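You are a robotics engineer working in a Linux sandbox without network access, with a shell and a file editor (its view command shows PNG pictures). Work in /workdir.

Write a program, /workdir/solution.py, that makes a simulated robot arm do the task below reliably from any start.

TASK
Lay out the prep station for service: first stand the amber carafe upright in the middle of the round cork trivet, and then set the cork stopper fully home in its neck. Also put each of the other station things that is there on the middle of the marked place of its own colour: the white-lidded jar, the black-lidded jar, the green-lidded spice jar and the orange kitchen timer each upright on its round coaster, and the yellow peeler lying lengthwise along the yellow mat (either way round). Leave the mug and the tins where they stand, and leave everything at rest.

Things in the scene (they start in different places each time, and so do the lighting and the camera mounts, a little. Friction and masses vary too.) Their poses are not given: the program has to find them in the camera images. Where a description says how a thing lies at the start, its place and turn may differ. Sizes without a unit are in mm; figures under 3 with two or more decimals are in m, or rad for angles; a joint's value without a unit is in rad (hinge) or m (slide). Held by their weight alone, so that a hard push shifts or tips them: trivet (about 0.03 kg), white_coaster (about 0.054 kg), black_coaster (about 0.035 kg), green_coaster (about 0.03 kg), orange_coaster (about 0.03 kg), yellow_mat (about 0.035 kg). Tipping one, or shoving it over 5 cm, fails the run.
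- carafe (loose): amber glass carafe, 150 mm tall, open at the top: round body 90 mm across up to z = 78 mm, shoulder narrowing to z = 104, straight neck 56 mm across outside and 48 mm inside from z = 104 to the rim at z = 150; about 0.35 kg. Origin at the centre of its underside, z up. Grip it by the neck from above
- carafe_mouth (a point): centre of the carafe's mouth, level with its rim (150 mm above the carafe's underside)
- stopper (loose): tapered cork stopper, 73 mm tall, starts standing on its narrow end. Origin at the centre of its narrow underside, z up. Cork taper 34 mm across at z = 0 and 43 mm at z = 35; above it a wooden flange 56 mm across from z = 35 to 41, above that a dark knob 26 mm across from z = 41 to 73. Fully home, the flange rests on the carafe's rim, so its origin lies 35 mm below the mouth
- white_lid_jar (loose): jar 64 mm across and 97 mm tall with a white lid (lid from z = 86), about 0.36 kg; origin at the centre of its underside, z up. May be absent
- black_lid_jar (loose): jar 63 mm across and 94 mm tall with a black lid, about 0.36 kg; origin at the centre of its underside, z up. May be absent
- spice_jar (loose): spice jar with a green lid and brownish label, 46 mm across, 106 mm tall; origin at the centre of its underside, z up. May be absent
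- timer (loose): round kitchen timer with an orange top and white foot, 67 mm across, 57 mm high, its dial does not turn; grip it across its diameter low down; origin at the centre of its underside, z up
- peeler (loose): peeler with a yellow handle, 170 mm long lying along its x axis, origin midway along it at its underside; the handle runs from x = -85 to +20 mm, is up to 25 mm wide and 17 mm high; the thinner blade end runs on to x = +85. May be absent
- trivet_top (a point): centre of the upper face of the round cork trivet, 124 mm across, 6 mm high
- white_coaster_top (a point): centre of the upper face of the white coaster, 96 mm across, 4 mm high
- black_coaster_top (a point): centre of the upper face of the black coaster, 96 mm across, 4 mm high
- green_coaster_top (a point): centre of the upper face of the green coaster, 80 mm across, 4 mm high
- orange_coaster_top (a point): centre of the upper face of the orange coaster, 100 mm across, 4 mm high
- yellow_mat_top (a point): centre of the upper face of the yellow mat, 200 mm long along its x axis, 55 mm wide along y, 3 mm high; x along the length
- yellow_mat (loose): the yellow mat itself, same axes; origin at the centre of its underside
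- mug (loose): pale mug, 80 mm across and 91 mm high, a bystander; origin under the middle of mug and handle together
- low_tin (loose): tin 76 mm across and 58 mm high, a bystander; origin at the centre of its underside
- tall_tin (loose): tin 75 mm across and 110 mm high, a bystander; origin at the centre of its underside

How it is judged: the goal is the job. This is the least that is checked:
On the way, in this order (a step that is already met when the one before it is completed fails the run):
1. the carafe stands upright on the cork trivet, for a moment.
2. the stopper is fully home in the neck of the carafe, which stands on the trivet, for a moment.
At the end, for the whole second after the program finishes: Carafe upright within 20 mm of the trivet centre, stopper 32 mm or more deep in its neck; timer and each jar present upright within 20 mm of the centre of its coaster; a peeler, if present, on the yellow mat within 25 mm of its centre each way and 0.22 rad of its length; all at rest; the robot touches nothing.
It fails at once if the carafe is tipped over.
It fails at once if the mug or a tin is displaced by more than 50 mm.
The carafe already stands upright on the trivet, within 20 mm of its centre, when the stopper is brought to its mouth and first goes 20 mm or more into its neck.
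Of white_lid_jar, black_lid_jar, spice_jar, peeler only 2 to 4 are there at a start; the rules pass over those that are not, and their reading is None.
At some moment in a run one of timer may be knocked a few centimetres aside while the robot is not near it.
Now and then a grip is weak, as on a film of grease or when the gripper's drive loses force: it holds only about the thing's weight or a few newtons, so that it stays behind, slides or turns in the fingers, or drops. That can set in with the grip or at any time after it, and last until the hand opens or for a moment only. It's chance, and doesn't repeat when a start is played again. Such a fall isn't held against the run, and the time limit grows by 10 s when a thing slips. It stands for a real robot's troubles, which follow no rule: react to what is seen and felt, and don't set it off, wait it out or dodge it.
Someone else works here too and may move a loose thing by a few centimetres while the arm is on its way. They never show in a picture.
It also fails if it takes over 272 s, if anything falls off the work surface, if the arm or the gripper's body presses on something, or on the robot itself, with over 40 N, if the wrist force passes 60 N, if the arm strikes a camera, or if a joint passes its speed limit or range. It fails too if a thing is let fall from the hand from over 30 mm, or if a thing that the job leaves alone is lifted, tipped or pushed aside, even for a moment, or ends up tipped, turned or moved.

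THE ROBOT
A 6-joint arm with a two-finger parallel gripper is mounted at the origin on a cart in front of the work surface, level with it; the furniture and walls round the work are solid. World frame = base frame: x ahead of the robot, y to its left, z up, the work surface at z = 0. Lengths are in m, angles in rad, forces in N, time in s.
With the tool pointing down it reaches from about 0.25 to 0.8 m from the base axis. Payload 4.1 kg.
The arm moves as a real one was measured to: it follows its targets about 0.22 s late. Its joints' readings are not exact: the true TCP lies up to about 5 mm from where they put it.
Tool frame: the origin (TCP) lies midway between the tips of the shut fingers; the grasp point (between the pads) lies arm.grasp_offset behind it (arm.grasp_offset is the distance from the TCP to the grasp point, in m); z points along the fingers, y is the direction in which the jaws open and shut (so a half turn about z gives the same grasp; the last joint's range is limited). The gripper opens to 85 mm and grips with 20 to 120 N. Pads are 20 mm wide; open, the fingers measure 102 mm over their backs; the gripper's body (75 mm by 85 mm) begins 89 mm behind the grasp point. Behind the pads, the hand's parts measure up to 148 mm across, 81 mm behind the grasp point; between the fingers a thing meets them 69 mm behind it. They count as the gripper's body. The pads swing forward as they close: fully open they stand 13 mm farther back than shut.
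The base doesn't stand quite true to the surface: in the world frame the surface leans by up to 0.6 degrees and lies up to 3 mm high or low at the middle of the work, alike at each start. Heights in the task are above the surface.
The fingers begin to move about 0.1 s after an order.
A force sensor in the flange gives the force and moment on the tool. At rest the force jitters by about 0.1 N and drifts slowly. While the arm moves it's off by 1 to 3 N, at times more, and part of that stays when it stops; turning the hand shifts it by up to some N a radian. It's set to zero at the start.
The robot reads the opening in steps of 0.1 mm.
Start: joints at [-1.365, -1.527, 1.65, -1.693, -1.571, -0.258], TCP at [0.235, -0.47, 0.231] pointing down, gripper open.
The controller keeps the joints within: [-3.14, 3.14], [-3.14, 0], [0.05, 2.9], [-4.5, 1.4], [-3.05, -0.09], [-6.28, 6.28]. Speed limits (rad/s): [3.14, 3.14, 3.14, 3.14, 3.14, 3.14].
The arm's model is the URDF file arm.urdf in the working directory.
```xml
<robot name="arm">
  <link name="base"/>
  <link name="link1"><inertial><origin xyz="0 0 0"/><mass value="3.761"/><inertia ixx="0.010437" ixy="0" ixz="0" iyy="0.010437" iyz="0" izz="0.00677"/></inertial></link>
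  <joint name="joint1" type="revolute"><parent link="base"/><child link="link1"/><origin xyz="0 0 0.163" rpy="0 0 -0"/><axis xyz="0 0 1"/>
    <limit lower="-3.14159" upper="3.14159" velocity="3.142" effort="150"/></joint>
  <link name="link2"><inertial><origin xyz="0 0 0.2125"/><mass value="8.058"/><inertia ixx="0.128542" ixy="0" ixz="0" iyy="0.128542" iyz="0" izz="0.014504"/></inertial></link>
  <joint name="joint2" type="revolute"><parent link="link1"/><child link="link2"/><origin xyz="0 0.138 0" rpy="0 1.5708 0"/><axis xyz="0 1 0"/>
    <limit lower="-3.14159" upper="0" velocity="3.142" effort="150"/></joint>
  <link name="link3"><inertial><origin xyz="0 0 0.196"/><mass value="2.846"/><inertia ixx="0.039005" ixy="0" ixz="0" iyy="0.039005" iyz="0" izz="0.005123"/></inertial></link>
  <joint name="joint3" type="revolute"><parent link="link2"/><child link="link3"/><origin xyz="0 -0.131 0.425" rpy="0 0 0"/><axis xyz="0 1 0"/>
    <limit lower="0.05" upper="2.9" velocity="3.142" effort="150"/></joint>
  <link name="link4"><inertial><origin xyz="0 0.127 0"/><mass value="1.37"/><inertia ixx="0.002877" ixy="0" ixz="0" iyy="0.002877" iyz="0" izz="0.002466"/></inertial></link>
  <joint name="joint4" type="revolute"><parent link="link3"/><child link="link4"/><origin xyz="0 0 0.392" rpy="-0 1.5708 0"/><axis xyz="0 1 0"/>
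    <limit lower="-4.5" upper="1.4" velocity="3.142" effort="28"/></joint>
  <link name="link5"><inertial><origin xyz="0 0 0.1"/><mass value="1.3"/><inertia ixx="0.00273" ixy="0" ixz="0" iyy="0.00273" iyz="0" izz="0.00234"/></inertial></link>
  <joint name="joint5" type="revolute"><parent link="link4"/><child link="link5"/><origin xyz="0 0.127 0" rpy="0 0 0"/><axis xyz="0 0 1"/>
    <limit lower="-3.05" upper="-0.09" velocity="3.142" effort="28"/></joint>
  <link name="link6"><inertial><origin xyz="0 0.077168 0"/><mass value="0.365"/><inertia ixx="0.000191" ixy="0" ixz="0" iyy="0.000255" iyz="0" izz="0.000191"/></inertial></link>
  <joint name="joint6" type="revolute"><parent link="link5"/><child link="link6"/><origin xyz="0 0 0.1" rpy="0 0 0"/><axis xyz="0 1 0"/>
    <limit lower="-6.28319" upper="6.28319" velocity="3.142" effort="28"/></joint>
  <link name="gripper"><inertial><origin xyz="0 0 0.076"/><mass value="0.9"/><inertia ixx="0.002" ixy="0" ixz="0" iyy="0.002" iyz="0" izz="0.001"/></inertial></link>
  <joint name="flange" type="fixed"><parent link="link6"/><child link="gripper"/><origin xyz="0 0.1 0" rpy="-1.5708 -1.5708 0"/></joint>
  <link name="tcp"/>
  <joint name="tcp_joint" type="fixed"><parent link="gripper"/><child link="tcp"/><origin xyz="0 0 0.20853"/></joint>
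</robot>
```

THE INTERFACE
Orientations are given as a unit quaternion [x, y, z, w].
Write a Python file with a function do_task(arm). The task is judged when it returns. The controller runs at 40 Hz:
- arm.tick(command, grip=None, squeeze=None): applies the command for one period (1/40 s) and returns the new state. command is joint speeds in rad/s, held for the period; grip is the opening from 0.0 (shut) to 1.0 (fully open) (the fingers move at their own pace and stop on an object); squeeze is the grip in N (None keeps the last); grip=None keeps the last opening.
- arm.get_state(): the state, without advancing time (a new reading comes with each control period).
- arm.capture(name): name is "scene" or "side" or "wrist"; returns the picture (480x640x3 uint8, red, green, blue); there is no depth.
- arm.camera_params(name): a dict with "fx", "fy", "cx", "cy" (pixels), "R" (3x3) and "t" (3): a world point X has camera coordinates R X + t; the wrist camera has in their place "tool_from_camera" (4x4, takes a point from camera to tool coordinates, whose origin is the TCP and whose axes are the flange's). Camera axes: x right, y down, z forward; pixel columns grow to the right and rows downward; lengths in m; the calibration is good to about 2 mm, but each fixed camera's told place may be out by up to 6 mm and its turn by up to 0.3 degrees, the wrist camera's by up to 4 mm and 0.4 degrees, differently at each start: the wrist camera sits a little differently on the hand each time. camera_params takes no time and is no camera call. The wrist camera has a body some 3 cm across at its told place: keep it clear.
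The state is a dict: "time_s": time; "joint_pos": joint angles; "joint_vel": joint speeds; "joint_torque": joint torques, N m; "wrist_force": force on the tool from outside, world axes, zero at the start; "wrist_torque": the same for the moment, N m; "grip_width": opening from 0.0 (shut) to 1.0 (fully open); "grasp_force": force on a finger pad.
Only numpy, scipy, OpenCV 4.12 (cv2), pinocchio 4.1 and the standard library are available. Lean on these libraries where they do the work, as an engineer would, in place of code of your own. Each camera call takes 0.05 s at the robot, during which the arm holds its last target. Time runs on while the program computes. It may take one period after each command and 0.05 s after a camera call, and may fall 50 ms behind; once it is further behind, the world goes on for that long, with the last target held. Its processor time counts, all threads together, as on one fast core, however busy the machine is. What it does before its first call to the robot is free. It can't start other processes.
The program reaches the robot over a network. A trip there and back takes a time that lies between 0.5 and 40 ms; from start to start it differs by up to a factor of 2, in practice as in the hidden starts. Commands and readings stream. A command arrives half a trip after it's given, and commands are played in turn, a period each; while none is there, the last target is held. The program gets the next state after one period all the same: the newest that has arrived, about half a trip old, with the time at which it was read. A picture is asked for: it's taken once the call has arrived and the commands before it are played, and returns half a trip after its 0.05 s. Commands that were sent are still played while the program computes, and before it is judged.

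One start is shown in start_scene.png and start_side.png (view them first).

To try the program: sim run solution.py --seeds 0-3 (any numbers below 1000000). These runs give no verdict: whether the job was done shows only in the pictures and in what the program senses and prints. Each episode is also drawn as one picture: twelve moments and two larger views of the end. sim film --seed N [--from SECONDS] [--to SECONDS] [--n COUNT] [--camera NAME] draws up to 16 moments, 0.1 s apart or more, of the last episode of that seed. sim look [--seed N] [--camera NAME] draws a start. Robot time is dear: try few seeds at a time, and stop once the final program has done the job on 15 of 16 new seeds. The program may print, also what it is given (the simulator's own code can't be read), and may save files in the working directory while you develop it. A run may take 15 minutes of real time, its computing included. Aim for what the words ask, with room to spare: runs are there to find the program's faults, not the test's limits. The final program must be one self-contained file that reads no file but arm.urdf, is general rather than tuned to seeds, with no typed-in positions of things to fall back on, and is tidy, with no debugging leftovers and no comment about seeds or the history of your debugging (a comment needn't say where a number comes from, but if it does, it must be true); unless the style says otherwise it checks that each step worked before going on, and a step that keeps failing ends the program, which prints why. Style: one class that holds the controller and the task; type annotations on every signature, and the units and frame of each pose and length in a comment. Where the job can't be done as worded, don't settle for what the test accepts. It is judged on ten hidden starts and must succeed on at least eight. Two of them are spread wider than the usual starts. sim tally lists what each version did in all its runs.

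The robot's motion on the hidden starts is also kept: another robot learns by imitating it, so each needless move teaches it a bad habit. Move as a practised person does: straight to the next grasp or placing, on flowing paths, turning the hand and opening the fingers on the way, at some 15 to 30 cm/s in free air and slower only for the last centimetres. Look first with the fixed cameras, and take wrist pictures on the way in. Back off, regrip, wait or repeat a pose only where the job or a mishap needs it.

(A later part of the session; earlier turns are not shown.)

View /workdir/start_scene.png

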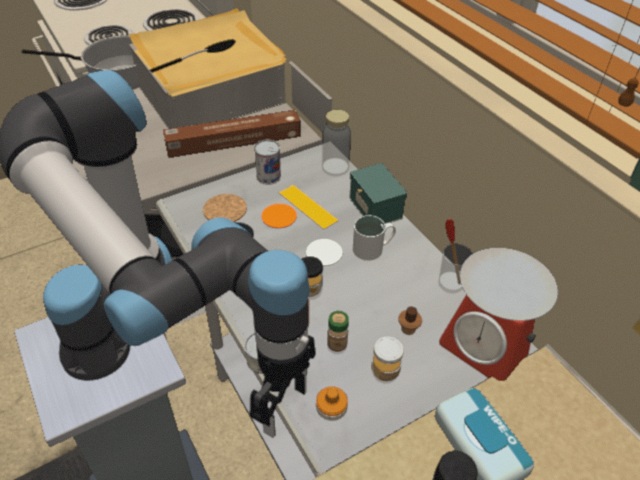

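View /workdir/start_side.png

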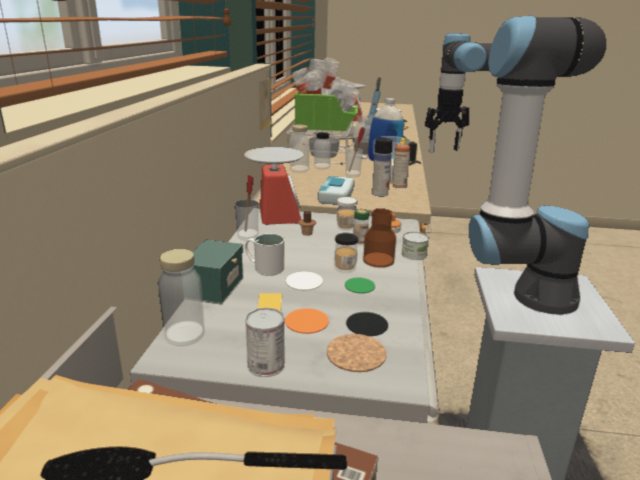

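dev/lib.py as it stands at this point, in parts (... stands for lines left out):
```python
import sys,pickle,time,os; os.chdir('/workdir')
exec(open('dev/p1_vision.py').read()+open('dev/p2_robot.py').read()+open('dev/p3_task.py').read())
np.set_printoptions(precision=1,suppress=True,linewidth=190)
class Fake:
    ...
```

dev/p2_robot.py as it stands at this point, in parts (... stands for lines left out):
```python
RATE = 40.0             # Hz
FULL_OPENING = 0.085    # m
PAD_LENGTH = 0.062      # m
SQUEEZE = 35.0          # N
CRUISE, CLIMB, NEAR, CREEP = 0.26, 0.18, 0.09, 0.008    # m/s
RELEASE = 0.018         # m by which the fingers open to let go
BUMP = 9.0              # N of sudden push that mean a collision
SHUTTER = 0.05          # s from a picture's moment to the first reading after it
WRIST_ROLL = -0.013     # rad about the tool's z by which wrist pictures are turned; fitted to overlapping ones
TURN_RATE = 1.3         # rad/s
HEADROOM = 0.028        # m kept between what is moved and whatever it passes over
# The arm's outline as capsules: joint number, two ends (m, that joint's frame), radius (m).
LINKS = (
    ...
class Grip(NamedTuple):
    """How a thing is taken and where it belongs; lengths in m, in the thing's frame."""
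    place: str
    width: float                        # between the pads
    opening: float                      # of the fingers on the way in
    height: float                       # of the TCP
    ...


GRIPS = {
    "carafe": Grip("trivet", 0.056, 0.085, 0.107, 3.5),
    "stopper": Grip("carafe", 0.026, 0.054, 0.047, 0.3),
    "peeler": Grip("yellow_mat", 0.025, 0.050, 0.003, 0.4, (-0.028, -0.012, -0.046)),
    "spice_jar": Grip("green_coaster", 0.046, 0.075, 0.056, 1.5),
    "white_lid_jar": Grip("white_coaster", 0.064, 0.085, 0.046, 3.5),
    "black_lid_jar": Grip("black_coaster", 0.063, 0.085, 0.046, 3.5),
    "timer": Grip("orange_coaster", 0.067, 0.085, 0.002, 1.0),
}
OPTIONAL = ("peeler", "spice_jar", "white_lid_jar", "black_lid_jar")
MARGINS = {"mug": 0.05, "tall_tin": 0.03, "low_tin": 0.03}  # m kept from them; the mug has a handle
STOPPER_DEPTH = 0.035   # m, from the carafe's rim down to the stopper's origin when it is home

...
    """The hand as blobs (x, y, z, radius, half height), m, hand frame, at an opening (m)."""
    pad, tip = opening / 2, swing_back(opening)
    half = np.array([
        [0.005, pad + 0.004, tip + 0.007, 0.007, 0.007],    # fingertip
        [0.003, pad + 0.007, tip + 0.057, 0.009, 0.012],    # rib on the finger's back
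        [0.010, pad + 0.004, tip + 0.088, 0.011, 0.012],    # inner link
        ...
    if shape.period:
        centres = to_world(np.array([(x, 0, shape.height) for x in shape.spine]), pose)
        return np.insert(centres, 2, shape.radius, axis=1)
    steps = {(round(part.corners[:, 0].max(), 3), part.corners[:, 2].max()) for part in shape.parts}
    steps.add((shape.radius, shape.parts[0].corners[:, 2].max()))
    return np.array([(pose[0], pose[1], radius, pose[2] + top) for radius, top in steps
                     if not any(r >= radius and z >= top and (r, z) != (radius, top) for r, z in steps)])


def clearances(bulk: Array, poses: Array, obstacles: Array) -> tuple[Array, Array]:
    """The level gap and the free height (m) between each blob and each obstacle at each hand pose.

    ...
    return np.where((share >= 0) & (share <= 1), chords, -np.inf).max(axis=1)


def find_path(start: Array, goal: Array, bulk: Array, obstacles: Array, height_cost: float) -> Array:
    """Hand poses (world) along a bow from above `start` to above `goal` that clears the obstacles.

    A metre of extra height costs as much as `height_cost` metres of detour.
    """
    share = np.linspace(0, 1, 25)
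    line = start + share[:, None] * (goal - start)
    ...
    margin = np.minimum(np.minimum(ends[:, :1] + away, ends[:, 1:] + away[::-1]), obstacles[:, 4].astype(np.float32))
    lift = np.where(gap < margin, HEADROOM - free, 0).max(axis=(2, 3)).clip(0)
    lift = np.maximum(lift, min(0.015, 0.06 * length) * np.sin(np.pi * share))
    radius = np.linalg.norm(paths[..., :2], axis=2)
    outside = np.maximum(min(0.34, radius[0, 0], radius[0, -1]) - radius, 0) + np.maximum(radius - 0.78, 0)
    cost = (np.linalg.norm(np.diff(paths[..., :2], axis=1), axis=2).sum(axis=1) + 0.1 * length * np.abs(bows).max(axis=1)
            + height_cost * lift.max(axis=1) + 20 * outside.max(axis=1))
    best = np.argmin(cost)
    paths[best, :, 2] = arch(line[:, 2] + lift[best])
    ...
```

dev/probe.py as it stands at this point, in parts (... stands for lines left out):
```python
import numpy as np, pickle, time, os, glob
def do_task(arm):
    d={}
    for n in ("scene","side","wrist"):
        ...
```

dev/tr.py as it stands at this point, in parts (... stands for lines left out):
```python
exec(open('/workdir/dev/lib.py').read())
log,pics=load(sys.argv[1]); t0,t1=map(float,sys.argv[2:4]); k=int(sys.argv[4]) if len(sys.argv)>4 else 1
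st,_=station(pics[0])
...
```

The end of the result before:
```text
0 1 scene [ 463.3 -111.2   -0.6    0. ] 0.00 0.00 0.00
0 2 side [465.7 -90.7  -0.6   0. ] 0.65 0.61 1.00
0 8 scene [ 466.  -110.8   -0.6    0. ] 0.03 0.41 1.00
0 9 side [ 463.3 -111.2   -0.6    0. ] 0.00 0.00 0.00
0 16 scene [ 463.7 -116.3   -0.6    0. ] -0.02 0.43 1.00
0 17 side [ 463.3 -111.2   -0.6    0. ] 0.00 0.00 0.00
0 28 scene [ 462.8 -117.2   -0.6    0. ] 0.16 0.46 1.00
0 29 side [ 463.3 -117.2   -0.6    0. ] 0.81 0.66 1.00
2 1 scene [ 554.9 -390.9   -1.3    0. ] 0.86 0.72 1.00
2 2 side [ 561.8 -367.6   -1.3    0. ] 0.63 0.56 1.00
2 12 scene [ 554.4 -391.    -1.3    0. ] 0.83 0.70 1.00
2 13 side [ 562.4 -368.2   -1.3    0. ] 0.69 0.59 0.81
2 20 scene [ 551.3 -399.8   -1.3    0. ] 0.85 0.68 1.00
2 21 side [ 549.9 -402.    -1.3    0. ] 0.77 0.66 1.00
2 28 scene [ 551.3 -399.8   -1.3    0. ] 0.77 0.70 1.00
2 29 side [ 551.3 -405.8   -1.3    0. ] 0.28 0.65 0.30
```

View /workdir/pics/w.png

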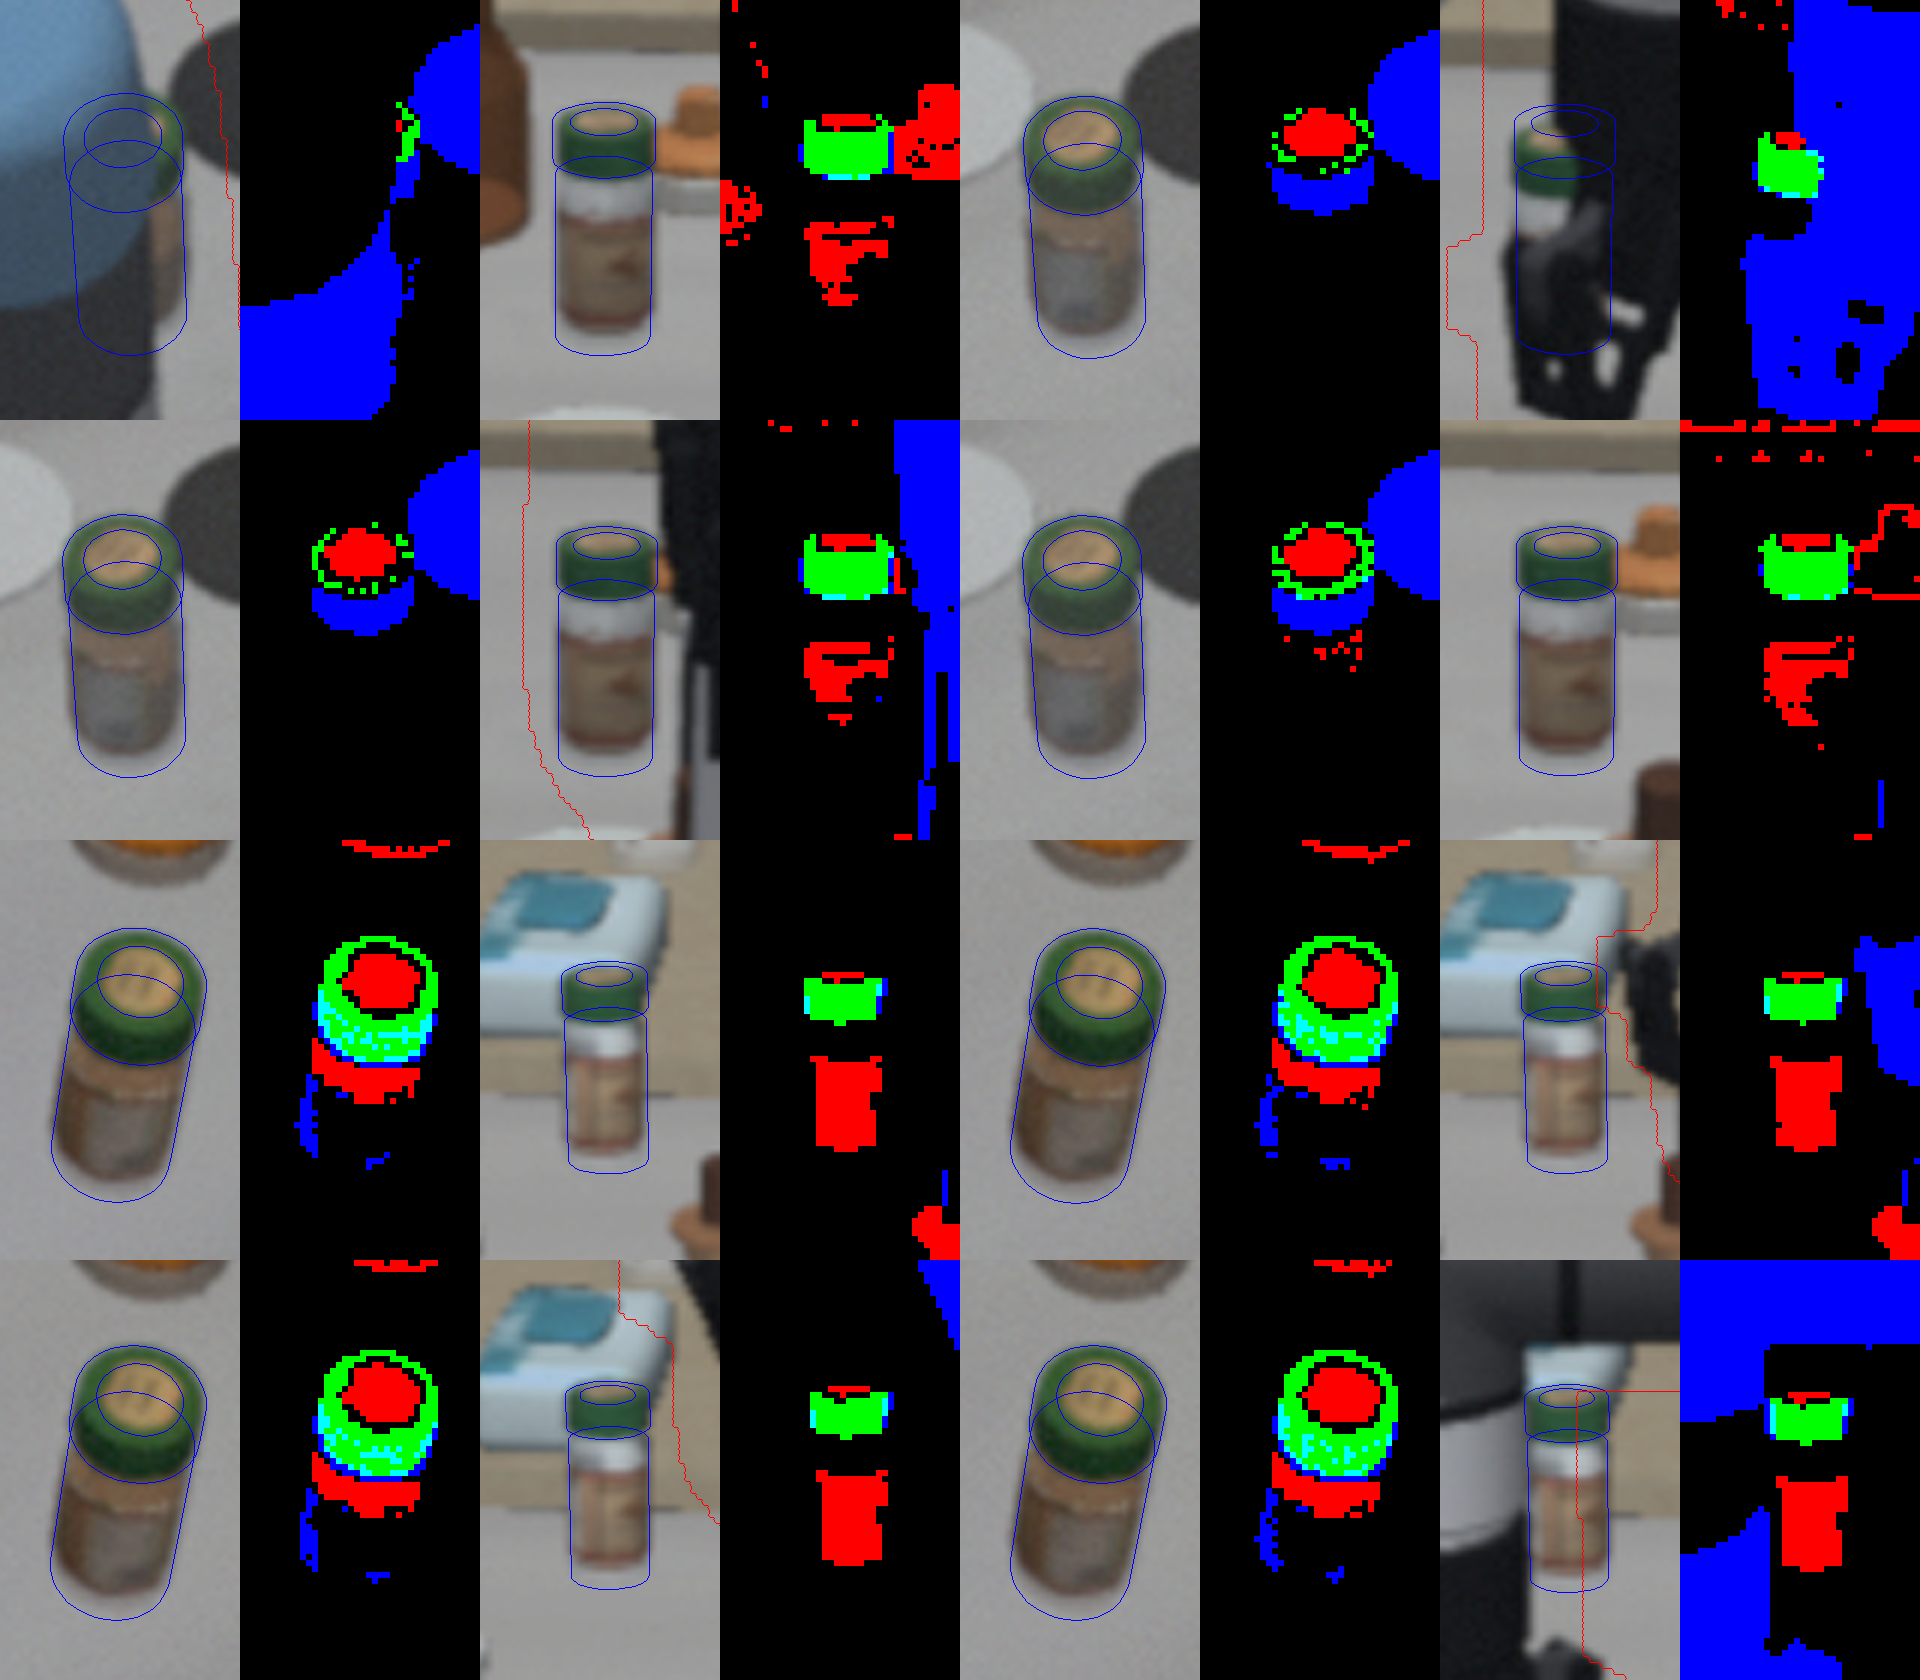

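```bash
cd /workdir; python - <<'E'
s=open('dev/p1_vision.py').read()
def rep(a,b,n=1):
    global s
    assert a in s,a
    s=s.replace(a,b)
rep("import itertools\n","import itertools\nimport time\n")
rep('''    small = picture[8::16, 8::16]''','''    haze = max(np.percentile(picture[::4, ::4, 1], 0.3) - 10, 0)  # the black hand is always in view
    picture = cv2.subtract(picture, (haze, haze, haze, 0))
    small = picture[8::16, 8::16]''')
rep("small.min(axis=2) > 0.55 * small.max(axis=2)) & (small.max(axis=2) > 60)","small.min(axis=2) > 0.5 * small.max(axis=2)) & (small.max(axis=2) > 55)")
a=s.index('    "table": ((0'); b=s.index('}\nBIT = ')
s=s[:a]+'''    "table": ((0, 360), (0.0, 0.18), (0.86, 1.10)),     # and smooth
    "other": ((0, 360), (0.0, 1.0), (0.0, 3.0)),        # and not table
    "neutral": ((0, 360), (0.0, 0.40), (0.28, 3.0)),    # and not table
    "white": ((0, 360), (0.0, 0.22), (1.09, 3.0)),
    "pale": ((0, 360), (0.0, 0.24), (0.78, 3.0)),
    "slate": ((0, 360), (0.0, 0.50), (0.12, 0.82)),
    "black": ((0, 360), (0.0, 0.60), (0.0, 0.42)),
    "green": ((85, 160), (0.38, 1.0), (0.45, 1.6)),
    "moss": ((65, 158), (0.24, 1.0), (0.10, 1.0)),
    "yellow": ((39, 68), (0.48, 1.0), (0.60, 3.0)),
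    "orange": ((10, 38), (0.62, 1.0), (0.96, 3.0)),
    "rust": ((10, 39), (0.55, 1.0), (0.40, 3.0)),
    "honey": ((22, 52), (0.30, 1.0), (0.35, 1.5)),
    "cork": ((10, 42), (0.30, 0.82), (0.58, 1.35)),
    "amber": ((2, 36), (0.48, 1.0), (0.14, 0.98)),
    "brown": ((0, 42), (0.28, 1.0), (0.06, 0.72)),
'''+s[b:]
rep('drum(0, 80, 22, 22, "other", 0.3, False), drum(88, 106, 23, 23, "green", 2.0)','drum(6, 70, 22, 22, "other", 0.4, False), drum(89, 106, 22.5, 22.5, "moss", 2.0)')
rep('drum(105, 106, 15, 15, "cork", 0.5, False)','drum(105, 106, 16, 16, "honey", 0.7, False)')
rep("    robot: Array    # per pixel, nonzero where the robot or its load is in the way","    robot: Array    # per pixel, 2 where the robot is in the way, 1 where its load is, else 0")
rep("robot[:, [0, -1]] = 1","robot[:, [0, -1]] = 2")
rep("    seen: float     # share of the outline that is in plain sight\n","    seen: float     # share of the outline that is in plain sight\n    hold: Array     # 2x2, how firmly the edges that were found fix x and y\n")
a=s.index('def fit_outline'); b=s.index('    hulls = [')
s=s[:a]+'''def fit_outline(view: View, backdrop: Backdrop, shape: Shape, pose: Array, limits: Array) -> Sighting:
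    """Change a thing's pose by up to +-limits (x, y, z, yaw; m and rad) until its outline lies on the edges."""
'''+s[b:]
a=s.index('        return Sighting(pose, 0.0, 0.0, 0.0)'); b=s.index('def merit')
s=s[:a]+'''        return Sighting(pose, 0.0, 0.0, 0.0, np.zeros((2, 2)))
    points, normals, pixels, colours = points[clear], normals[clear], pixels[clear], np.array(colours)[clear]
    stride = 1.8 if view.camera == "wrist" else 1.0  # pixels; close up, the shapes' own errors show
    motions = [*np.eye(3), np.cross((0, 0, 1), points - pose[:3])]
    slopes = np.column_stack([np.sum((project(view.matrix, points + 1e-4 * motion) - pixels) * normals, axis=1)
                              for motion in motions]) / (1e-4 * stride)
    strength, inside = edge_profiles(view.rgb, pixels, normals * stride, int(np.max(np.abs(slopes) @ limits)) + 2)
    strength *= np.where(view.bits.ravel()[flat_index(inside)] & colours[:, None], 1.0, 0.6)
    pose = pose.copy()
    move, found = best_move(strength, slopes[:, limits > 0], limits[limits > 0])
    pose[limits > 0] += move
    firm = slopes[found > 0.4, :2]
    firm /= np.linalg.norm(firm, axis=1, keepdims=True)
    colour = colour_scores(view, backdrop, shape, pose, np.zeros((1, 2)))[0]
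    return Sighting(pose, colour, found.mean(), clear.mean(), firm.T @ firm / len(clear))


def measure(view: View, backdrop: Backdrop, shape: Shape, pose: Array, reach: float) -> Sighting:
    """Find a thing in one view within about `reach` (m) of `pose`: first by colour, then by outline.

    In a direction in which no edge is seen, it is left where `pose` has it.
    """
    shifts = grid(np.linspace(-reach, reach, 2 * int(reach / 0.005) + 1))
    turns = np.linspace(-1, 1, 7) * min(0.5, 10 * reach) if shape.period else [0.0]
    scores = np.array([colour_scores(view, backdrop, shape, pose + (0, 0, 0, turn), shifts, 0.15) - 0.05 * abs(turn)
                       for turn in turns]) - 1.5 * np.linalg.norm(shifts, axis=1)
    turn, shift = np.unravel_index(np.argmax(scores), scores.shape)
    found, limits = pose + (*shifts[shift], 0, turns[turn]), np.array([1, 1, 0, 16 * bool(shape.period)])
    for size in (0.008 if view.camera == "wrist" else 0.014, 0.003):
        sighting = fit_outline(view, backdrop, shape, found, size * limits)
        found = sighting.pose
    firmness, directions = np.linalg.eigh(sighting.hold)
    loose = directions[:, firmness < FIRM]
    found[:2] -= loose @ loose.T @ (found[:2] - pose[:2])
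    return sighting


'''+s[b:]
rep('''def colour_scores(view: View, backdrop: Backdrop, shape: Shape, pose: Array, shifts: Array) -> Array:
    """How well the colours agree (-1..1) with the thing at `pose` moved by each (x, y) shift (m, world)."""''','''def colour_scores(view: View, backdrop: Backdrop, shape: Shape, pose: Array, shifts: Array,
                  unseen: float = 1.0) -> Array:
    """How well the colours agree (-1..1) with the thing at `pose` moved by each (x, y) shift (m, world).

    Hidden points draw the score towards 0, with `unseen` times the weight of the others.
    """''')
rep('''    evidence[(view.robot.ravel()[index] > 0) | (backdrop.reach.ravel()[index] < distance)] = 0
    return (evidence * weights).sum(axis=1) / sum(weights)''','''    seen = np.where((view.robot.ravel()[index] > 0) | (backdrop.reach.ravel()[index] < distance), 0, weights)
    return (evidence * seen).sum(axis=1) / ((1 - unseen) * seen.sum(axis=1) + unseen * sum(weights))''')
rep("\n\nclass Part(","FIRM = 0.02  # share of an outline that must face a direction to fix the position in it\n\n\nclass Part(")
open('dev/p1_vision.py','w').write(s)

s=open('dev/p2_robot.py').read()
rep("SQUEEZE = 35.0 ","SQUEEZE = 24.0 ")
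rep("CRUISE, CLIMB, NEAR, CREEP = 0.26, 0.18, 0.09, 0.008","CRUISE, CLIMB, NEAR, LOWER, CREEP = 0.26, 0.18, 0.10, 0.05, 0.008")
rep("[0.005, pad + 0.004, tip + 0.007, 0.007, 0.007],    # fingertip","[0.005, pad + 0.004, tip + 0.003, 0.007, 0.009],    # fingertip, which dips as it closes")
a=s.index("    steps = {(round"); b=s.index("def clearances")
s=s[:a]+'''    steps = shape.steps or ((shape.radius, shape.height),)
    return np.array([(pose[0], pose[1], radius, pose[2] + top) for radius, top in steps])


'''+s[b:]
rep('''obstacles: Array, height_cost: float) -> Array:''','''obstacles: Array, loaded: bool) -> Array:''')
rep('''    A metre of extra height costs as much as `height_cost` metres of detour.
''','''    A load is carried low, round things rather than over them; the empty hand goes over the top.
''')
rep('''    radius = np.linalg.norm(paths''','''    if not loaded:
        inland = np.minimum(share, 1 - share) * length > 0.06
        lift = np.maximum(lift, inland * (OVERHEAD - line[:, 2]))
    radius = np.linalg.norm(paths''')
rep("height_cost * lift.max","(1.2 if loaded else 0.3) * lift.max")
rep("HEADROOM = ","OVERHEAD = 0.135        # m, height of the TCP that clears all but the carafe\nHEADROOM = ")
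rep('Grip("trivet", 0.056','Grip("trivet", 0.054');rep('Grip("carafe", 0.026','Grip("carafe", 0.024');rep('"yellow_mat", 0.025, 0.050','"yellow_mat", 0.021, 0.048');rep('"green_coaster", 0.046','"green_coaster", 0.044');rep('"white_coaster", 0.064','"white_coaster", 0.062');rep('"black_coaster", 0.063','"black_coaster", 0.062');rep('"orange_coaster", 0.067','"orange_coaster", 0.065')
rep("RELEASE = 0.018 ","RELEASE = 0.020 ")
rep("# between the pads","# that the gripper reads on it")
open('dev/p2_robot.py','w').write(s)
s=open('dev/p1_vision.py').read()
rep("it is round\n","it is round\n    steps: tuple[tuple[float, float], ...] = ()  # (radius, top) of its bulk's tiers, if it narrows\n")
rep('''drum(104, 150, 28, 28, "amber")), 0.045, 0.150),''','''drum(104, 150, 27.5, 27.5, "amber")), 0.045, 0.150,
                    steps=((0.045, 0.085), (0.039, 0.100), (0.029, 0.150))),''')
rep('''drum(0, 78, 45, 45, "amber"), drum(78, 104, 45, 28, "amber")''','''drum(0, 78, 44.3, 44.3, "amber"), drum(78, 104, 44.3, 27.5, "amber")''')
open('dev/p1_vision.py','w').write(s)

s=open('dev/p3_task.py').read()
rep('''        self.survey_job: Iter''','''        self.load_mark: Sighting | None = None                  # how it looked then, hand frame
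        self.slide = 0.0                                        # how far it has slid down since, m
        self.doubt = 0.0                                        # how much farther it may have slid, m
        self.present: set[str] = set()                          # things that are surely in this scene
        self.survey_job: Iter''')
a=s.index("        if self.glance_job is not None:"); b=s.index("    def wait(")
s=s[:a]+'''        until = time.process_time() + 0.008
        while (self.glance_job or self.survey_job) and time.process_time() < until:
            if self.glance_job:
                self.glance_job = self.glance_job if next(self.glance_job, False) else None
            else:
                self.survey_job = self.survey_job if next(self.survey_job, False) else None

'''+s[b:]
rep("self.obstacles(without), 1.0 if self.load else 0.3)","self.obstacles(without), bool(self.load))")
rep("(goal, NEAR)])\n","(goal, LOWER if self.load else NEAR)])\n")
rep('''    def bend(self''','''    def blocked(self, without: tuple[str, ...]) -> bool:
        """Whether something is now known to stand in the way of the route's level part."""
        if len(self.route) < 6:
            return False
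        poses = np.array([pose for pose, _ in self.route])[1:-2]
        gap, free = clearances(self.bulk(self.opening), poses, self.obstacles(without))
        return bool(np.any((gap < 0.001) & (free < 0.008)))

    def bend(self''')
rep("astype(int).tolist(), 1,","astype(int).tolist(), 2,")
a=s.index("        for corners in finger_boxes"); b=s.index("        return make_view(camera")
s=s[:a]+'''        for part in SHAPES[self.load].parts if self.load else ():
            paint(robot, project(matrix @ frame, to_world(part.corners * 1.04, self.load_pose) * (1, -1, -1)), 1)
        for corners in finger_boxes(self.width()):
            paint(robot, project(matrix @ frame, corners), 2)
'''+s[b:]
rep('''                    if sum(map(merit, sightings)) > max(best, 0.4):
                        best, best_sightings = sum(map(merit, sightings)), sightings''','''                    evidence = sum(map(merit, sightings))
                    if known is not None and np.linalg.norm(pose[:2] - known[:2]) < 0.07:
                        evidence += 0.15
                    if evidence > max(best, 0.4):
                        best, best_sightings = evidence, sightings''')
a=s.index("    def start_survey"); b=s.index("    def finish_survey")
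s=s[:a]+'''    def start_survey(self, names: list[str], cameras: tuple[str, ...] = ("scene", "side")) -> None:
        """Take pictures in which to check the named things; they are worked through while the hand moves on."""
        self.survey_job = self.survey([self.view(camera, *self.snap(camera)) for camera in cameras], names)

    def most_wanted(self, first: str) -> list[str]:
        """All things' names: the given one, those not yet found, those only roughly known, then the rest."""
        return sorted(SHAPES, key=lambda name: (name != first, name in self.poses, name in self.exact))

'''+s[b:]
rep("        for view in views:\n            yield from self.align(view)","        for view in views:\n            if view.camera in self.aim:\n                yield from self.align(view)")
a=s.index("    def refine(self"); b=s.index("    def refine_others")
s=s[:a]+'''    def refine(self, view: View, name: str, reach: float, least_seen: float) -> bool:
        """Measure a thing in a wrist view within `reach` (m) of where it should be; whether it was found."""
        shape, known, backdrop = SHAPES[name], self.poses[name], self.backdrop(view, name)
        guesses = [known]
        if name == "peeler":
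            guesses.append(np.r_[to_world(np.array([-0.065, 0, 0]), known), known[3] + np.pi])
        sightings = [measure(view, backdrop, shape, guess, 0.01) for guess in guesses]
        best = max(sightings, key=merit)
        if reach > 0.01 and (best.edge < 0.6 or best.colour < 0.7 * best.seen):
            wider = measure(view, backdrop, shape, best.pose, reach)
            best = wider if merit(wider) > merit(best) + 0.05 and wider.edge > best.edge - 0.02 else best
        if best.seen < least_seen or best.edge < (0.38 if best.seen > 0.5 else 0.55) or best.colour < 0:
            return False
        if self.load == "stopper" and name == "carafe" and (
                best.seen < 0.7 or np.linalg.norm(best.pose[:2] - known[:2]) < 0.006):
            return True  # where it was set down is known better than a picture in passing tells
        self.poses[name] = np.r_[best.pose[:2], self.rest_height(name, best.pose), best.pose[3]]
        if np.linalg.eigvalsh(best.hold)[0] > FIRM:
            self.exact.add(name)
        return True

    def fit_load(self, view: View, pose: Array, limits: tuple[float, float, float, float]) -> Sighting:
        """Measure the load in a wrist view near `pose` (hand frame), within limits as for `fit_outline`."""
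        matrix = self.wrist_matrix() * (1, -1, -1, 1)
        view = view._replace(matrix=matrix, eye=-np.linalg.solve(matrix[:, :3], matrix[:, 3]), robot=view.robot >> 1)
        return fit_outline(view, BLANK, SHAPES[self.load], pose, np.array(limits))

    def check_load(self, view: View) -> None:
        """Tell from a wrist view whether the load has slid in the fingers, and allow for it."""
        limits = (0.0015, 0.0, 0.006, 0.0)
        if self.load_mark is None:
            self.load_pose[0] = self.fit_load(view, self.load_pose, (0.004, 0.001, 0.0, 0.0)).pose[0]
            self.load_mark = self.fit_load(view, self.load_pose, limits)
            return
        mark = self.load_mark
        now = self.fit_load(view, mark.pose - (0, 0, self.slide, 0), limits)
        if now.edge < mark.edge - 0.06:
            now = max((self.fit_load(view, mark.pose - (0, 0, slide, 0), (0.003, 0.0, 0.006, 0.0))
                       for slide in np.arange(0, 0.05, 0.009)), key=lambda sighting: sighting.edge)
        slide = mark.pose[2] - now.pose[2]
        self.debug = (slide, now.edge, mark.edge)
        if now.edge < 0.7 * mark.edge:
            self.doubt = 0.022
        elif abs(slide - self.slide) > 0.004:
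            print(f"{self.load}: slid {slide * 1000:.0f} mm in the fingers")
            self.load_pose[2] -= slide - self.slide
            self.slide, self.doubt = slide, 0.006

'''+s[b:]
a=s.index("    def glance(self"); b=s.index("    # ------------------------------------------------------------------ picking")
s=s[:a]+'''    def glance(self, name: str, reach: float = 0.055) -> bool:
        """Take a wrist picture, check the load and seek a thing within `reach` (m); whether it was found."""
        view = self.view("wrist", *self.snap("wrist"))
        if self.load:
            self.check_load(view)
        self.command()
        self.glance_job = self.refine_others(view, name)
        return name in self.poses and self.in_frame(name, view.matrix, 0) and self.refine(view, name, reach, 0.25)

'''+s[b:]
a=s.index("    def close_in(self"); b=s.index("    def follower")
s=s[:a]+'''    def wants_picture(self, watched: str, distance: float, waited: float) -> bool:
        """Whether a wrist picture is due, `distance` (m) from the goal and `waited` (s) after the last one."""
        if self.load:
            lighter = self.forces[-1][2] - self.rest_force()[2] > max(2.0, 0.6 * GRIPS[self.load].weight)
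            return waited > (0.15 if lighter else 0.4 if distance < 0.15 else 0.6)
        matrix = self.wrist_matrix() @ np.linalg.inv(self.tool_frame(self.state["joint_pos"]))
        return waited > 0.4 and distance < 0.16 and self.in_frame(watched, matrix, 50)

    def close_in(self, watched: str, aim: Callable[[bool], Array], rise: float, hover: float, blind: float) -> bool:
        """Travel to the hand pose that `aim` gives, correcting by wrist pictures of the watched thing.

        `aim(True)` chooses the pose anew, `aim(False)` follows the thing with the last choice. The hand
        first goes up by `rise` and at the end comes straight down from `hover` above the goal (both m).
        True is returned `blind` (m) above the goal with the hand still moving, False with the hand stopped.
        """
        without = (watched,) if self.load else ()
        goal, risen = aim(True), self.carrot[2] + rise
        opening = self.opening if self.load else GRIPS[watched].opening
        self.plan(goal, rise, hover, without)
        last_look = began = self.state["time_s"]
        seen = False
        while self.state["time_s"] < began + 15:
            self.tick()
            hand, now = self.hand(), self.state["time_s"]
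            distance = np.linalg.norm(hand[:2] - goal[:2])
            if self.slipped() or watched not in self.poses or self.forces[-1][2] - self.rest_force()[2] > BUMP:
                break
            if hand[2] > risen - 0.015:
                self.opening = opening
            landing = all(pose[2] <= self.carrot[2] + 0.002 for pose, _ in self.route) and distance < 0.004
            if landing and hand[2] < goal[2] + blind:
                if seen or self.load:
                    return True
                break
            if self.wants_picture(watched, distance, now - last_look):
                last_look, seen = now, self.glance(watched)
                if not self.load and (self.in_place(watched) if seen else landing):
                    break
            shift = aim(False) - goal
            size = max(np.linalg.norm(shift[:3]), 0.05 * abs(shift[3]))
            late = distance < 0.03 and self.carrot[2] < goal[2] + hover
            if size > (0.006 if late else 0.02) or shift[2] > 0.003 or self.blocked(without):
                if late or shift[2] > 0.012:
                    self.halt()
                goal = aim(True)
                risen = max(risen if hand[2] < risen - 0.005 and now < began + 1 else 0, self.carrot[2] + shift[2])
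                self.plan(goal, max(risen - self.carrot[2], 0), hover, without)
            elif size > 0.0005:
                self.bend(shift)
                goal = goal + shift
        self.halt(0.003)
        return False

'''+s[b:]
a=s.index("    def follower"); b=s.index("def do_task")
s=s[:a]+'''    def follower(self, choose: Callable[[], Array], anchor: Callable[[], Array]) -> Callable[[bool], Array]:
        """An `aim` for `close_in`: the hand pose that `choose` gives in the frame of the pose `anchor`."""
        relative, yaw = np.zeros(5), 0.0

        def aim(anew: bool) -> Array:
            nonlocal relative, yaw
            relative = choose() if anew else relative
            pose = self.hand_poses(relative, anchor())
            yaw = np.arctan2(pose[1], pose[0]) if anew else yaw
            yaw += wrap(pose[3] - yaw)
            return np.r_[pose[:3], yaw, pose[4]]

        return aim

    def come_down(self, limit: float) -> bool:
        """Run the route to its end, unless a push of `limit` (N) from below stops it; whether one did."""
        rest = self.rest_force()[2]
        while not self.arrived() and not self.slipped():
            self.tick()
            if self.forces[-1][2] - rest > limit:
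                self.halt(0.0003)
                return True
        return False

    def close_fingers(self) -> None:
        """Shut the fingers until they stand still, giving way upwards if they press on something."""
        self.opening, rest = 0.0, self.rest_force()[2]
        widths: deque[float] = deque(maxlen=3)
        for count in range(round(1.5 * RATE)):
            self.tick()
            widths.append(self.width())
            if self.forces[-1][2] - rest > 14 and not self.route:
                self.route.append((self.carrot + (0, 0, 0.0015, 0, 0), NEAR))
            if count > 0.22 * RATE and np.ptp(widths) < 0.0004:
                return

    def pick(self, name: str) -> bool:
        """Go to a thing and grip it; whether it is in the hand."""
        grip = GRIPS[name]
        depth = SHAPES[name].height - grip.height - swing_back(grip.opening)
        aim = self.follower(lambda: self.best_grasp(name)[0], lambda: self.poses[name])
        if not self.close_in(name, aim, self.way_out(), depth + 0.045, depth + 0.015):
            print(f"{name}: not where it was expected")
            return False
        goal = aim(False)
        if self.come_down(6.0):
            self.route.append((self.carrot + (0, 0, 0.003, 0, 0), NEAR))
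            if self.carrot[2] > goal[2] + 0.006:
                print(f"{name}: the fingers met something on the way in")
                return False
        pose = self.poses.get(name, goal[:4])
        self.opening = 0.0
        pictures = [(camera, *self.snap(camera)) for camera in self.aim]
        self.close_fingers()
        if abs(self.width() - grip.width) > 0.006:
            print(f"{name}: the fingers closed to {self.width() * 1000:.0f} mm")
            return False
        hand = self.hand()
        ahead = (pose[:2] - hand[:2]) @ (np.cos(hand[3]), np.sin(hand[3]))
        self.present.add(name)
        self.load, self.load_width, self.load_mark, self.slide, self.doubt = name, self.width(), None, 0.0, 0.0
        self.load_pose = np.array([ahead, 0, pose[2] - hand[2], np.pi * round((pose[3] - hand[3]) / np.pi)])
        self.check_load(self.view("wrist", *self.snap("wrist")))
        self.survey_job = self.survey([self.view(*picture) for picture in pictures], self.most_wanted(grip.place))
        return True

    def place(self, name: str) -> bool:
        """Carry the load to its place and lower it until it stands; whether it is there, still held."""
        grip = GRIPS[name]
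        depth = STOPPER_DEPTH if name == "stopper" else 0.0
        aim = self.follower(lambda: self.best_release(name),
                            lambda: self.goal_pose(name) + (0, 0, 0.003 + self.doubt + self.slide, 0))
        for _ in range(3):
            if self.close_in(grip.place, aim, 0.028, depth + 0.026, depth + 0.012):
                short = aim(False)
                self.route.append((short - (0, 0, 0.015 + self.doubt, 0, 0), CREEP))
                self.come_down(2.0 + 0.6 * grip.weight)
                if self.slipped():
                    return False
                print(name, "touch", (self.hand() - short)[:3] * 1000, self.debug)
                if self.hand()[2] > short[2] + 0.002:
                    self.check_load(self.view("wrist", *self.snap("wrist")))
                if self.hand()[2] < aim(False)[2] + 0.002:
                    return True
                print(f"{name}: met something above its place")
            elif self.slipped():
                return False
            else:
                self.check_load(self.view("wrist", *self.snap("wrist")))
        raise RuntimeError(f"the {name} cannot be brought down on the {grip.place}")

    def let_go(self) -> None:
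        """Open the fingers, and note the load as standing under the hand."""
        name, self.load = self.load, None
        hand = self.hand()
        at = to_world(self.load_pose[:3], hand)
        self.poses[name] = np.r_[at[:2], self.rest_height(name, at), hand[3] + self.load_pose[3]]
        self.exact.add(name)
        self.opening = min(FULL_OPENING, GRIPS[name].width + RELEASE)

    def way_out(self) -> float:
        """How far (m) the hand must go straight up to be clear of what is between or beside its fingers."""
        obstacles = self.obstacles()
        near = np.linalg.norm(obstacles[:, :2] - self.carrot[:2], axis=1) < obstacles[:, 2] + 0.02
        return max(0.0, obstacles[near, 3].max(initial=0.0) + 0.022 - self.carrot[2])

    def look_round(self, height: float, cameras: tuple[str, ...] = ("scene", "side")) -> None:
        """Raise the empty hand to at least `height` (m, world) and check everything in new pictures."""
        self.survey_job = self.glance_job = None
        self.route.append((self.carrot + (0, 0, max(self.way_out(), height - self.carrot[2]), 0, 0), CLIMB))
        while self.route:
            self.tick()
        self.wait(0.5)
        self.start_survey(self.most_wanted("timer"), cameras)
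        self.finish_survey()

    # ------------------------------------------------------------------ the task
    def in_place(self, name: str) -> bool:
        """Whether a thing is known to be on the middle of its place."""
        if name not in self.poses or GRIPS[name].place not in self.poses:
            return False
        error = self.poses[name] - self.goal_pose(name)
        turned = SHAPES[name].period and abs(wrap(error[3], np.pi)) > 0.12
        return np.linalg.norm(error[:2]) < 0.013 and not turned

    def next_thing(self) -> str | None:
        """What to move next: the carafe, the stopper, then whatever is easiest to get at and to place."""
        todo = [name for name in GRIPS if not self.in_place(name)
                and (name in self.poses or name in self.present or name not in OPTIONAL)]
        for name in ("carafe", "stopper"):
            if name in todo:
                return name
        costs = {name: self.best_grasp(name)[1] + np.linalg.norm(self.poses[name][:2] - self.carrot[:2])
                 + ORDER_BIAS.get(name, 0) if name in self.poses else np.inf for name in todo}
        return min(costs, key=costs.get, default=None)

    def move(self, name: str) -> None:
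        """One try at bringing a thing to its place; afterwards the poses tell what came of it."""
        everywhere = ("scene", "side", "wrist")
        if name not in self.poses or GRIPS[name].place not in self.poses:
            self.finish_survey()
        if name not in self.poses or GRIPS[name].place not in self.poses:
            print(f"{name}: it or its place is not in sight")
            self.look_round(0.25, everywhere)
        elif not self.pick(name):
            if not self.in_place(name):
                self.opening = GRIPS[name].opening
                self.exact.discard(name)
                self.wait(0.3)
                self.look_round(0.16, everywhere)
        elif not self.place(name):
            print(f"{name}: slipped out of the fingers")
            self.halt()
            self.let_go()
            self.exact.discard(name)
            self.wait(0.4)
            self.look_round(0.2, everywhere)
        else:
            self.let_go()
            self.start_survey(self.most_wanted("timer"))
            self.glance(name, 0.01)
            print("  off", (self.poses[name] - self.goal_pose(name))[:2] * 1000)

    def run(self) -> None:
        """Do the task; raises RuntimeError if a step keeps failing."""
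        self.mount = mount_error(self.arm.capture("wrist"), self.wrist_matrix(), self.width())
        self.start_survey(list(SHAPES))
        self.finish_survey()
        tries = dict.fromkeys(GRIPS, 0)
        while True:
            name = self.next_thing()
            if name is None:
                self.look_round(OVERHEAD)
                self.start_survey(["timer"])
                self.finish_survey()
                name = self.next_thing()
            if name is None:
                print("Everything is in its place.")
                return
            tries[name] += 1
            print(name)
            if tries[name] > 5:
                raise RuntimeError(f"the {name} is still not on the {GRIPS[name].place} after five tries")
            self.move(name)


'''+s[b:]
rep("options = np.array([(*to_world(-self.load_pose[:3], np.array([0, 0, 0, yaw])), yaw, 0) for yaw in yaws])","held = self.load_pose[:3] + (0, 0, self.slide)\n        options = np.array([(*to_world(-held, np.array([0, 0, 0, yaw])), yaw, 0) for yaw in yaws])")
open('dev/p3_task.py','w').write(s)
s=open('dev/p2_robot.py').read()
rep("MARGINS = {",'ORDER_BIAS = {"peeler": -1.0, "timer": 1.0}  # the peeler needs room at its place, the timer where it starts\nMARGINS = {')
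open('dev/p2_robot.py','w').write(s)
s=open('dev/p1_vision.py').read()
rep("COLOUR_TABLES = colour_tables()\n","COLOUR_TABLES = colour_tables()\nBLANK = Backdrop(np.zeros((480, 640), np.uint16), np.full((480, 640), 9.0, np.float32))\n")
rep("np.full((480, 640), VAGUE, np.uint16), np.full((480, 640), 9.0, np.float32)","BLANK.colour + VAGUE, BLANK.reach.copy()")
open('dev/p1_vision.py','w').write(s)
E
sim run dev/probe.py --seeds 24-47 | python dev/rename.py
cat > dev/st2.py <<'E'
exec(open('/workdir/dev/lib.py').read())
class A:
    def __init__(s,d): s.d=d
    def get_state(s): return s.d['state']
    def camera_params(s,n): return s.d[n][1]
ims=[]
print('  ',' '.join('%7s'%n[:7] for n in SHAPES))
for sd in eval(sys.argv[1]):
    d=pickle.load(open(f'data/s{sd}.pkl','rb')); st=PrepStation(A(d)); ev={}
    b=st.believe; st.believe=lambda n,p,e:(ev.__setitem__(n,e if p is not None else None),b(n,p,e))
    vs=[st.view(c,d[c][0],d['state']['joint_pos']) for c in('scene','side')]; t=time.process_time(); mx=0; l=t
    for _ in st.survey(vs,list(SHAPES)): n=time.process_time(); mx=max(mx,n-l); l=n
    print('%2d'%sd,' '.join('%7s'%('-' if ev[n] is None else '%.2f'%ev[n]) for n in SHAPES),'%.2f %.3f'%(l-t,mx))
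    im=draw(vs[0],st.poses)[110:480,150:540]; im2=draw(vs[1],st.poses,f=1.5)[260:630,280:690]
    for I,v,o,f in((im,vs[0],(150,110),1),(im2,vs[1],(280,260),1.5)):
      for n,p in st.poses.items():
        if SHAPES[n].height>.01: cv2.putText(I,n[:2],tuple((project(v.matrix,p[:3])*f-o).astype(int)),0,.4,(255,0,255))
    cv2.putText(im,str(sd),(5,20),0,.7,(255,0,0),2); ims.append(np.hstack([im,im2]))
for i in range(0,len(ims),10): sheet(ims[i:i+10],f'pics/m{i//10}.png',2)
E
python dev/st2.py 'range(48)'
```

```text
   yellow_ orange_  carafe  trivet green_c black_c white_c tall_ti     mug   timer black_l white_l spice_j stopper  peeler low_tin
 0    1.12    2.11    1.78    1.16    1.07    2.07    0.78    1.41    1.31    1.03    1.24    1.46    0.88    1.88    0.94    0.70 0.91 0.026
 1    1.52    1.63    1.60    0.92    1.74    2.28    0.82    1.63    1.18    1.35    1.38    1.36       -    1.89       -    0.71 0.88 0.026
 2    0.87    0.98    1.68    0.91    1.63    2.31    1.09    1.37    1.09    1.43    0.85    1.37    1.96    1.52       -    0.63 0.85 0.026
 3    1.89    0.70    1.58    1.30    1.08    1.82    1.62    1.61    1.33    0.86    2.08    1.40    0.82    1.89    1.02    0.86 0.89 0.028
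 4    1.42    2.13    1.47    1.03    1.05    2.26    1.85    1.54    1.12    1.80    2.16    1.57       -    0.97       -    0.89 0.86 0.027
 5    1.91    1.10    1.04    0.94    1.04    1.85    1.55    1.75    1.61    1.67    2.08    1.52       -    1.84    0.71    0.84 0.91 0.026
 6    1.55    1.03    1.50    1.24    1.45    2.35    1.93    1.53    1.58    0.87       -       -    1.80    1.59    0.95    0.83 0.94 0.031
 7    2.03    1.40    1.58    0.95    1.03    1.15    0.81    1.82    1.44    1.79    1.73       -       -    0.89    0.94    0.79 0.89 0.026
 8    2.01    1.13    0.78    1.25    1.01    1.14    1.43    1.64    1.45    1.29    2.01    1.55    1.65    1.51       -    0.68 0.96 0.029
 9    1.77    0.96    1.76    0.92    1.64    1.30    1.14    1.62    1.53    1.46    0.93    0.78       -    0.85       -    0.82 0.92 0.034
10    1.97    0.72    1.75       -    2.04    1.85    1.80    1.64    1.12    1.59    1.05    0.69    1.66    1.58    0.58    0.69 0.95 0.027
11    1.97    0.99    1.29    1.45    1.02    1.08    1.21    1.47    1.16    1.08    1.87    1.27    1.23    0.70    0.90    0.63 1.00 0.034
12    2.04    1.03    1.16    1.09    2.02    1.19    1.59    1.61    1.49    1.77    2.05    1.39    0.94    1.80    0.95    0.86 0.98 0.030
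13    1.77    1.04    1.83    1.33    1.09    2.09    1.40    1.61    1.54    1.66    0.95    0.82       -    1.87    0.42    0.75 0.89 0.027
14    1.60    1.84    1.71    1.46    1.07    1.58    0.94    1.45    1.45    1.47    1.97    0.88       -    1.42       -    0.84 0.90 0.028
15    2.05    1.26    1.57    1.73    1.06    1.71    0.86    1.55    1.37    1.50    1.99    0.81    1.80    0.99    0.95    0.70 0.94 0.030
16    1.54    1.04    1.62    1.00    1.96    1.79    1.43    1.75    1.59    1.03    1.90    1.42       -    0.96    0.99    0.85 0.97 0.030
17    1.92    2.15    1.58    1.21    1.81    1.18    0.95    1.66    0.85    1.64    1.92    1.65    1.77    0.92       -    0.65 1.07 0.032
18    1.26    1.01    1.58    1.87    1.07    1.16    1.85    1.61    1.43    1.45    1.98    1.58    1.78    1.80    0.60    0.79 0.95 0.031
19    1.54    1.65    1.72    0.97    1.07    1.48    1.32    1.71    1.49    1.51    1.41    0.65    1.74    1.38    1.12    0.76 0.98 0.031
20    1.82    1.01    1.67    0.96    1.68    1.90    0.86    1.38    1.41    0.88    0.87    1.31       -    0.55       -    0.86 0.92 0.029
21    1.74    1.02    0.94    0.95    1.85    2.27    1.65    1.55    1.49    1.34    2.02    1.53    1.70    0.53       -    0.79 0.93 0.029
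22    1.37    1.77    1.14    1.10    1.02    1.16    1.54    1.58    1.47    0.82    2.01    1.27    1.73    0.88    0.67    0.73 0.98 0.029
23    1.69    1.01    1.83    0.86    1.47    1.76    1.58    1.67    1.19    1.51    0.98       -    0.88    1.60    0.79    0.59 0.93 0.031
24    1.37    1.01    1.58    1.09    2.07    1.17    1.47    1.65    1.58    0.88    2.05    1.53    1.37    0.75    0.76    0.87 0.96 0.026
25    1.66       -    1.59    0.97    1.06    1.14    0.89    1.60    1.05    1.43    1.80    1.56    0.92    1.78    0.77    0.68 0.97 0.030
26    1.97    1.42    1.32    0.95    1.08    2.30    2.01    1.59    0.81    0.92    1.91    1.60       -    1.14    0.71    0.67 0.98 0.030
27    1.65    1.71    1.61    1.65    1.09    2.12    1.14    1.61    1.57    1.58    1.98    0.88       -    1.11    0.60    0.75 1.03 0.034
28    1.61    2.11    0.89    1.63    1.65    1.17    0.89    1.64    1.46    1.73    0.83       -       -    0.97    1.14    0.85 0.96 0.029
29    1.23    1.94    1.26    1.55    2.16    1.13    0.72    1.50    1.14    1.48    2.12    1.43    1.74    1.81    0.85    0.75 1.04 0.034
30    1.61    1.92    1.53    1.26    1.11    1.62    0.93    1.56    1.32    1.38    1.01    0.58    1.30    1.81    1.14    0.79 0.97 0.030
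31    1.58    1.05    1.54    0.88    1.55    1.66    0.95    1.55    1.52    1.80    1.78    1.54    1.72    0.94    0.83    0.93 1.04 0.034
32    2.01    1.44    1.73    1.05    1.04    1.62    1.95    1.68    1.29    1.26       -       -    1.63    0.98    0.70    0.81 1.00 0.031
33    1.67    1.26    0.82    1.54    1.02    1.14    1.29    1.55    1.32    1.34    1.26    0.89    1.59    1.76    1.14    0.82 1.03 0.033
34    2.08    1.05    1.78    0.97    1.81    1.39    1.70    1.69    1.60    1.74       -    0.54    1.80    0.93       -    0.73 0.98 0.030
35    2.00    1.03    1.75    1.15    2.16    2.25    1.12    1.69    0.95    1.58    1.91       -    0.82    1.06       -    0.70 1.00 0.030
36    1.87    1.01    1.53    1.00    1.55    1.16    1.44    1.79    1.45    0.87    1.80    1.57    1.73    1.84    0.59    0.71 1.05 0.032
37    1.24    1.02    1.80    1.42    1.95    1.15    1.86    1.65    1.21    0.83       -    1.41       -    1.77    0.52    0.68 0.94 0.031
38    1.72    1.02    1.64    1.79    2.13    1.71    1.57    1.72    1.48    1.45    1.97       -    1.18    0.97       -    0.81 1.02 0.031
39    2.11    1.06    1.45    1.58    1.71    1.98    1.04    1.77    1.07    0.90    1.73    1.68    1.78    1.70    0.42    0.90 0.97 0.031
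40    1.90    1.05    1.60    1.79    1.09    2.06    1.30    1.63    1.48    1.40    1.03    1.03    0.92    1.90       -    0.70 1.00 0.031
41    1.06    1.62    1.44    0.97    1.04    0.85    1.70    1.67    1.51    0.64    2.08    1.56    1.73    0.97    0.67    0.84 0.97 0.029
42    1.54    1.05    1.79    1.76    2.05    1.78    0.92    1.75    0.87    0.86    1.93    0.78    1.84    0.55    0.93    0.82 0.97 0.029
43    1.97    0.95    1.80    0.97    1.06    1.80    1.66    1.48    1.22    1.77       -    1.52    0.88    1.90       -    0.75 0.88 0.026
44    1.76    1.03    1.74    1.56    2.17    1.97    1.83    1.61    1.05    1.39    1.91    1.45       -    1.83       -    0.81 0.89 0.026
45    1.37    1.29    1.21    1.44    1.04    1.16    1.34    1.51    1.37    1.31    1.00    1.53    1.73    1.59    0.85    0.63 0.90 0.027
46    2.00    1.05    1.71    1.28    1.07    1.17    1.10    1.61    1.73    1.07    1.92    0.82    1.76    1.14    0.68    0.72 0.81 0.025
47    1.73    1.01    1.60    0.92    1.53    1.99    2.02    1.62    1.59    0.92       -       -    1.69    0.93    0.83    0.71 0.90 0.026
```

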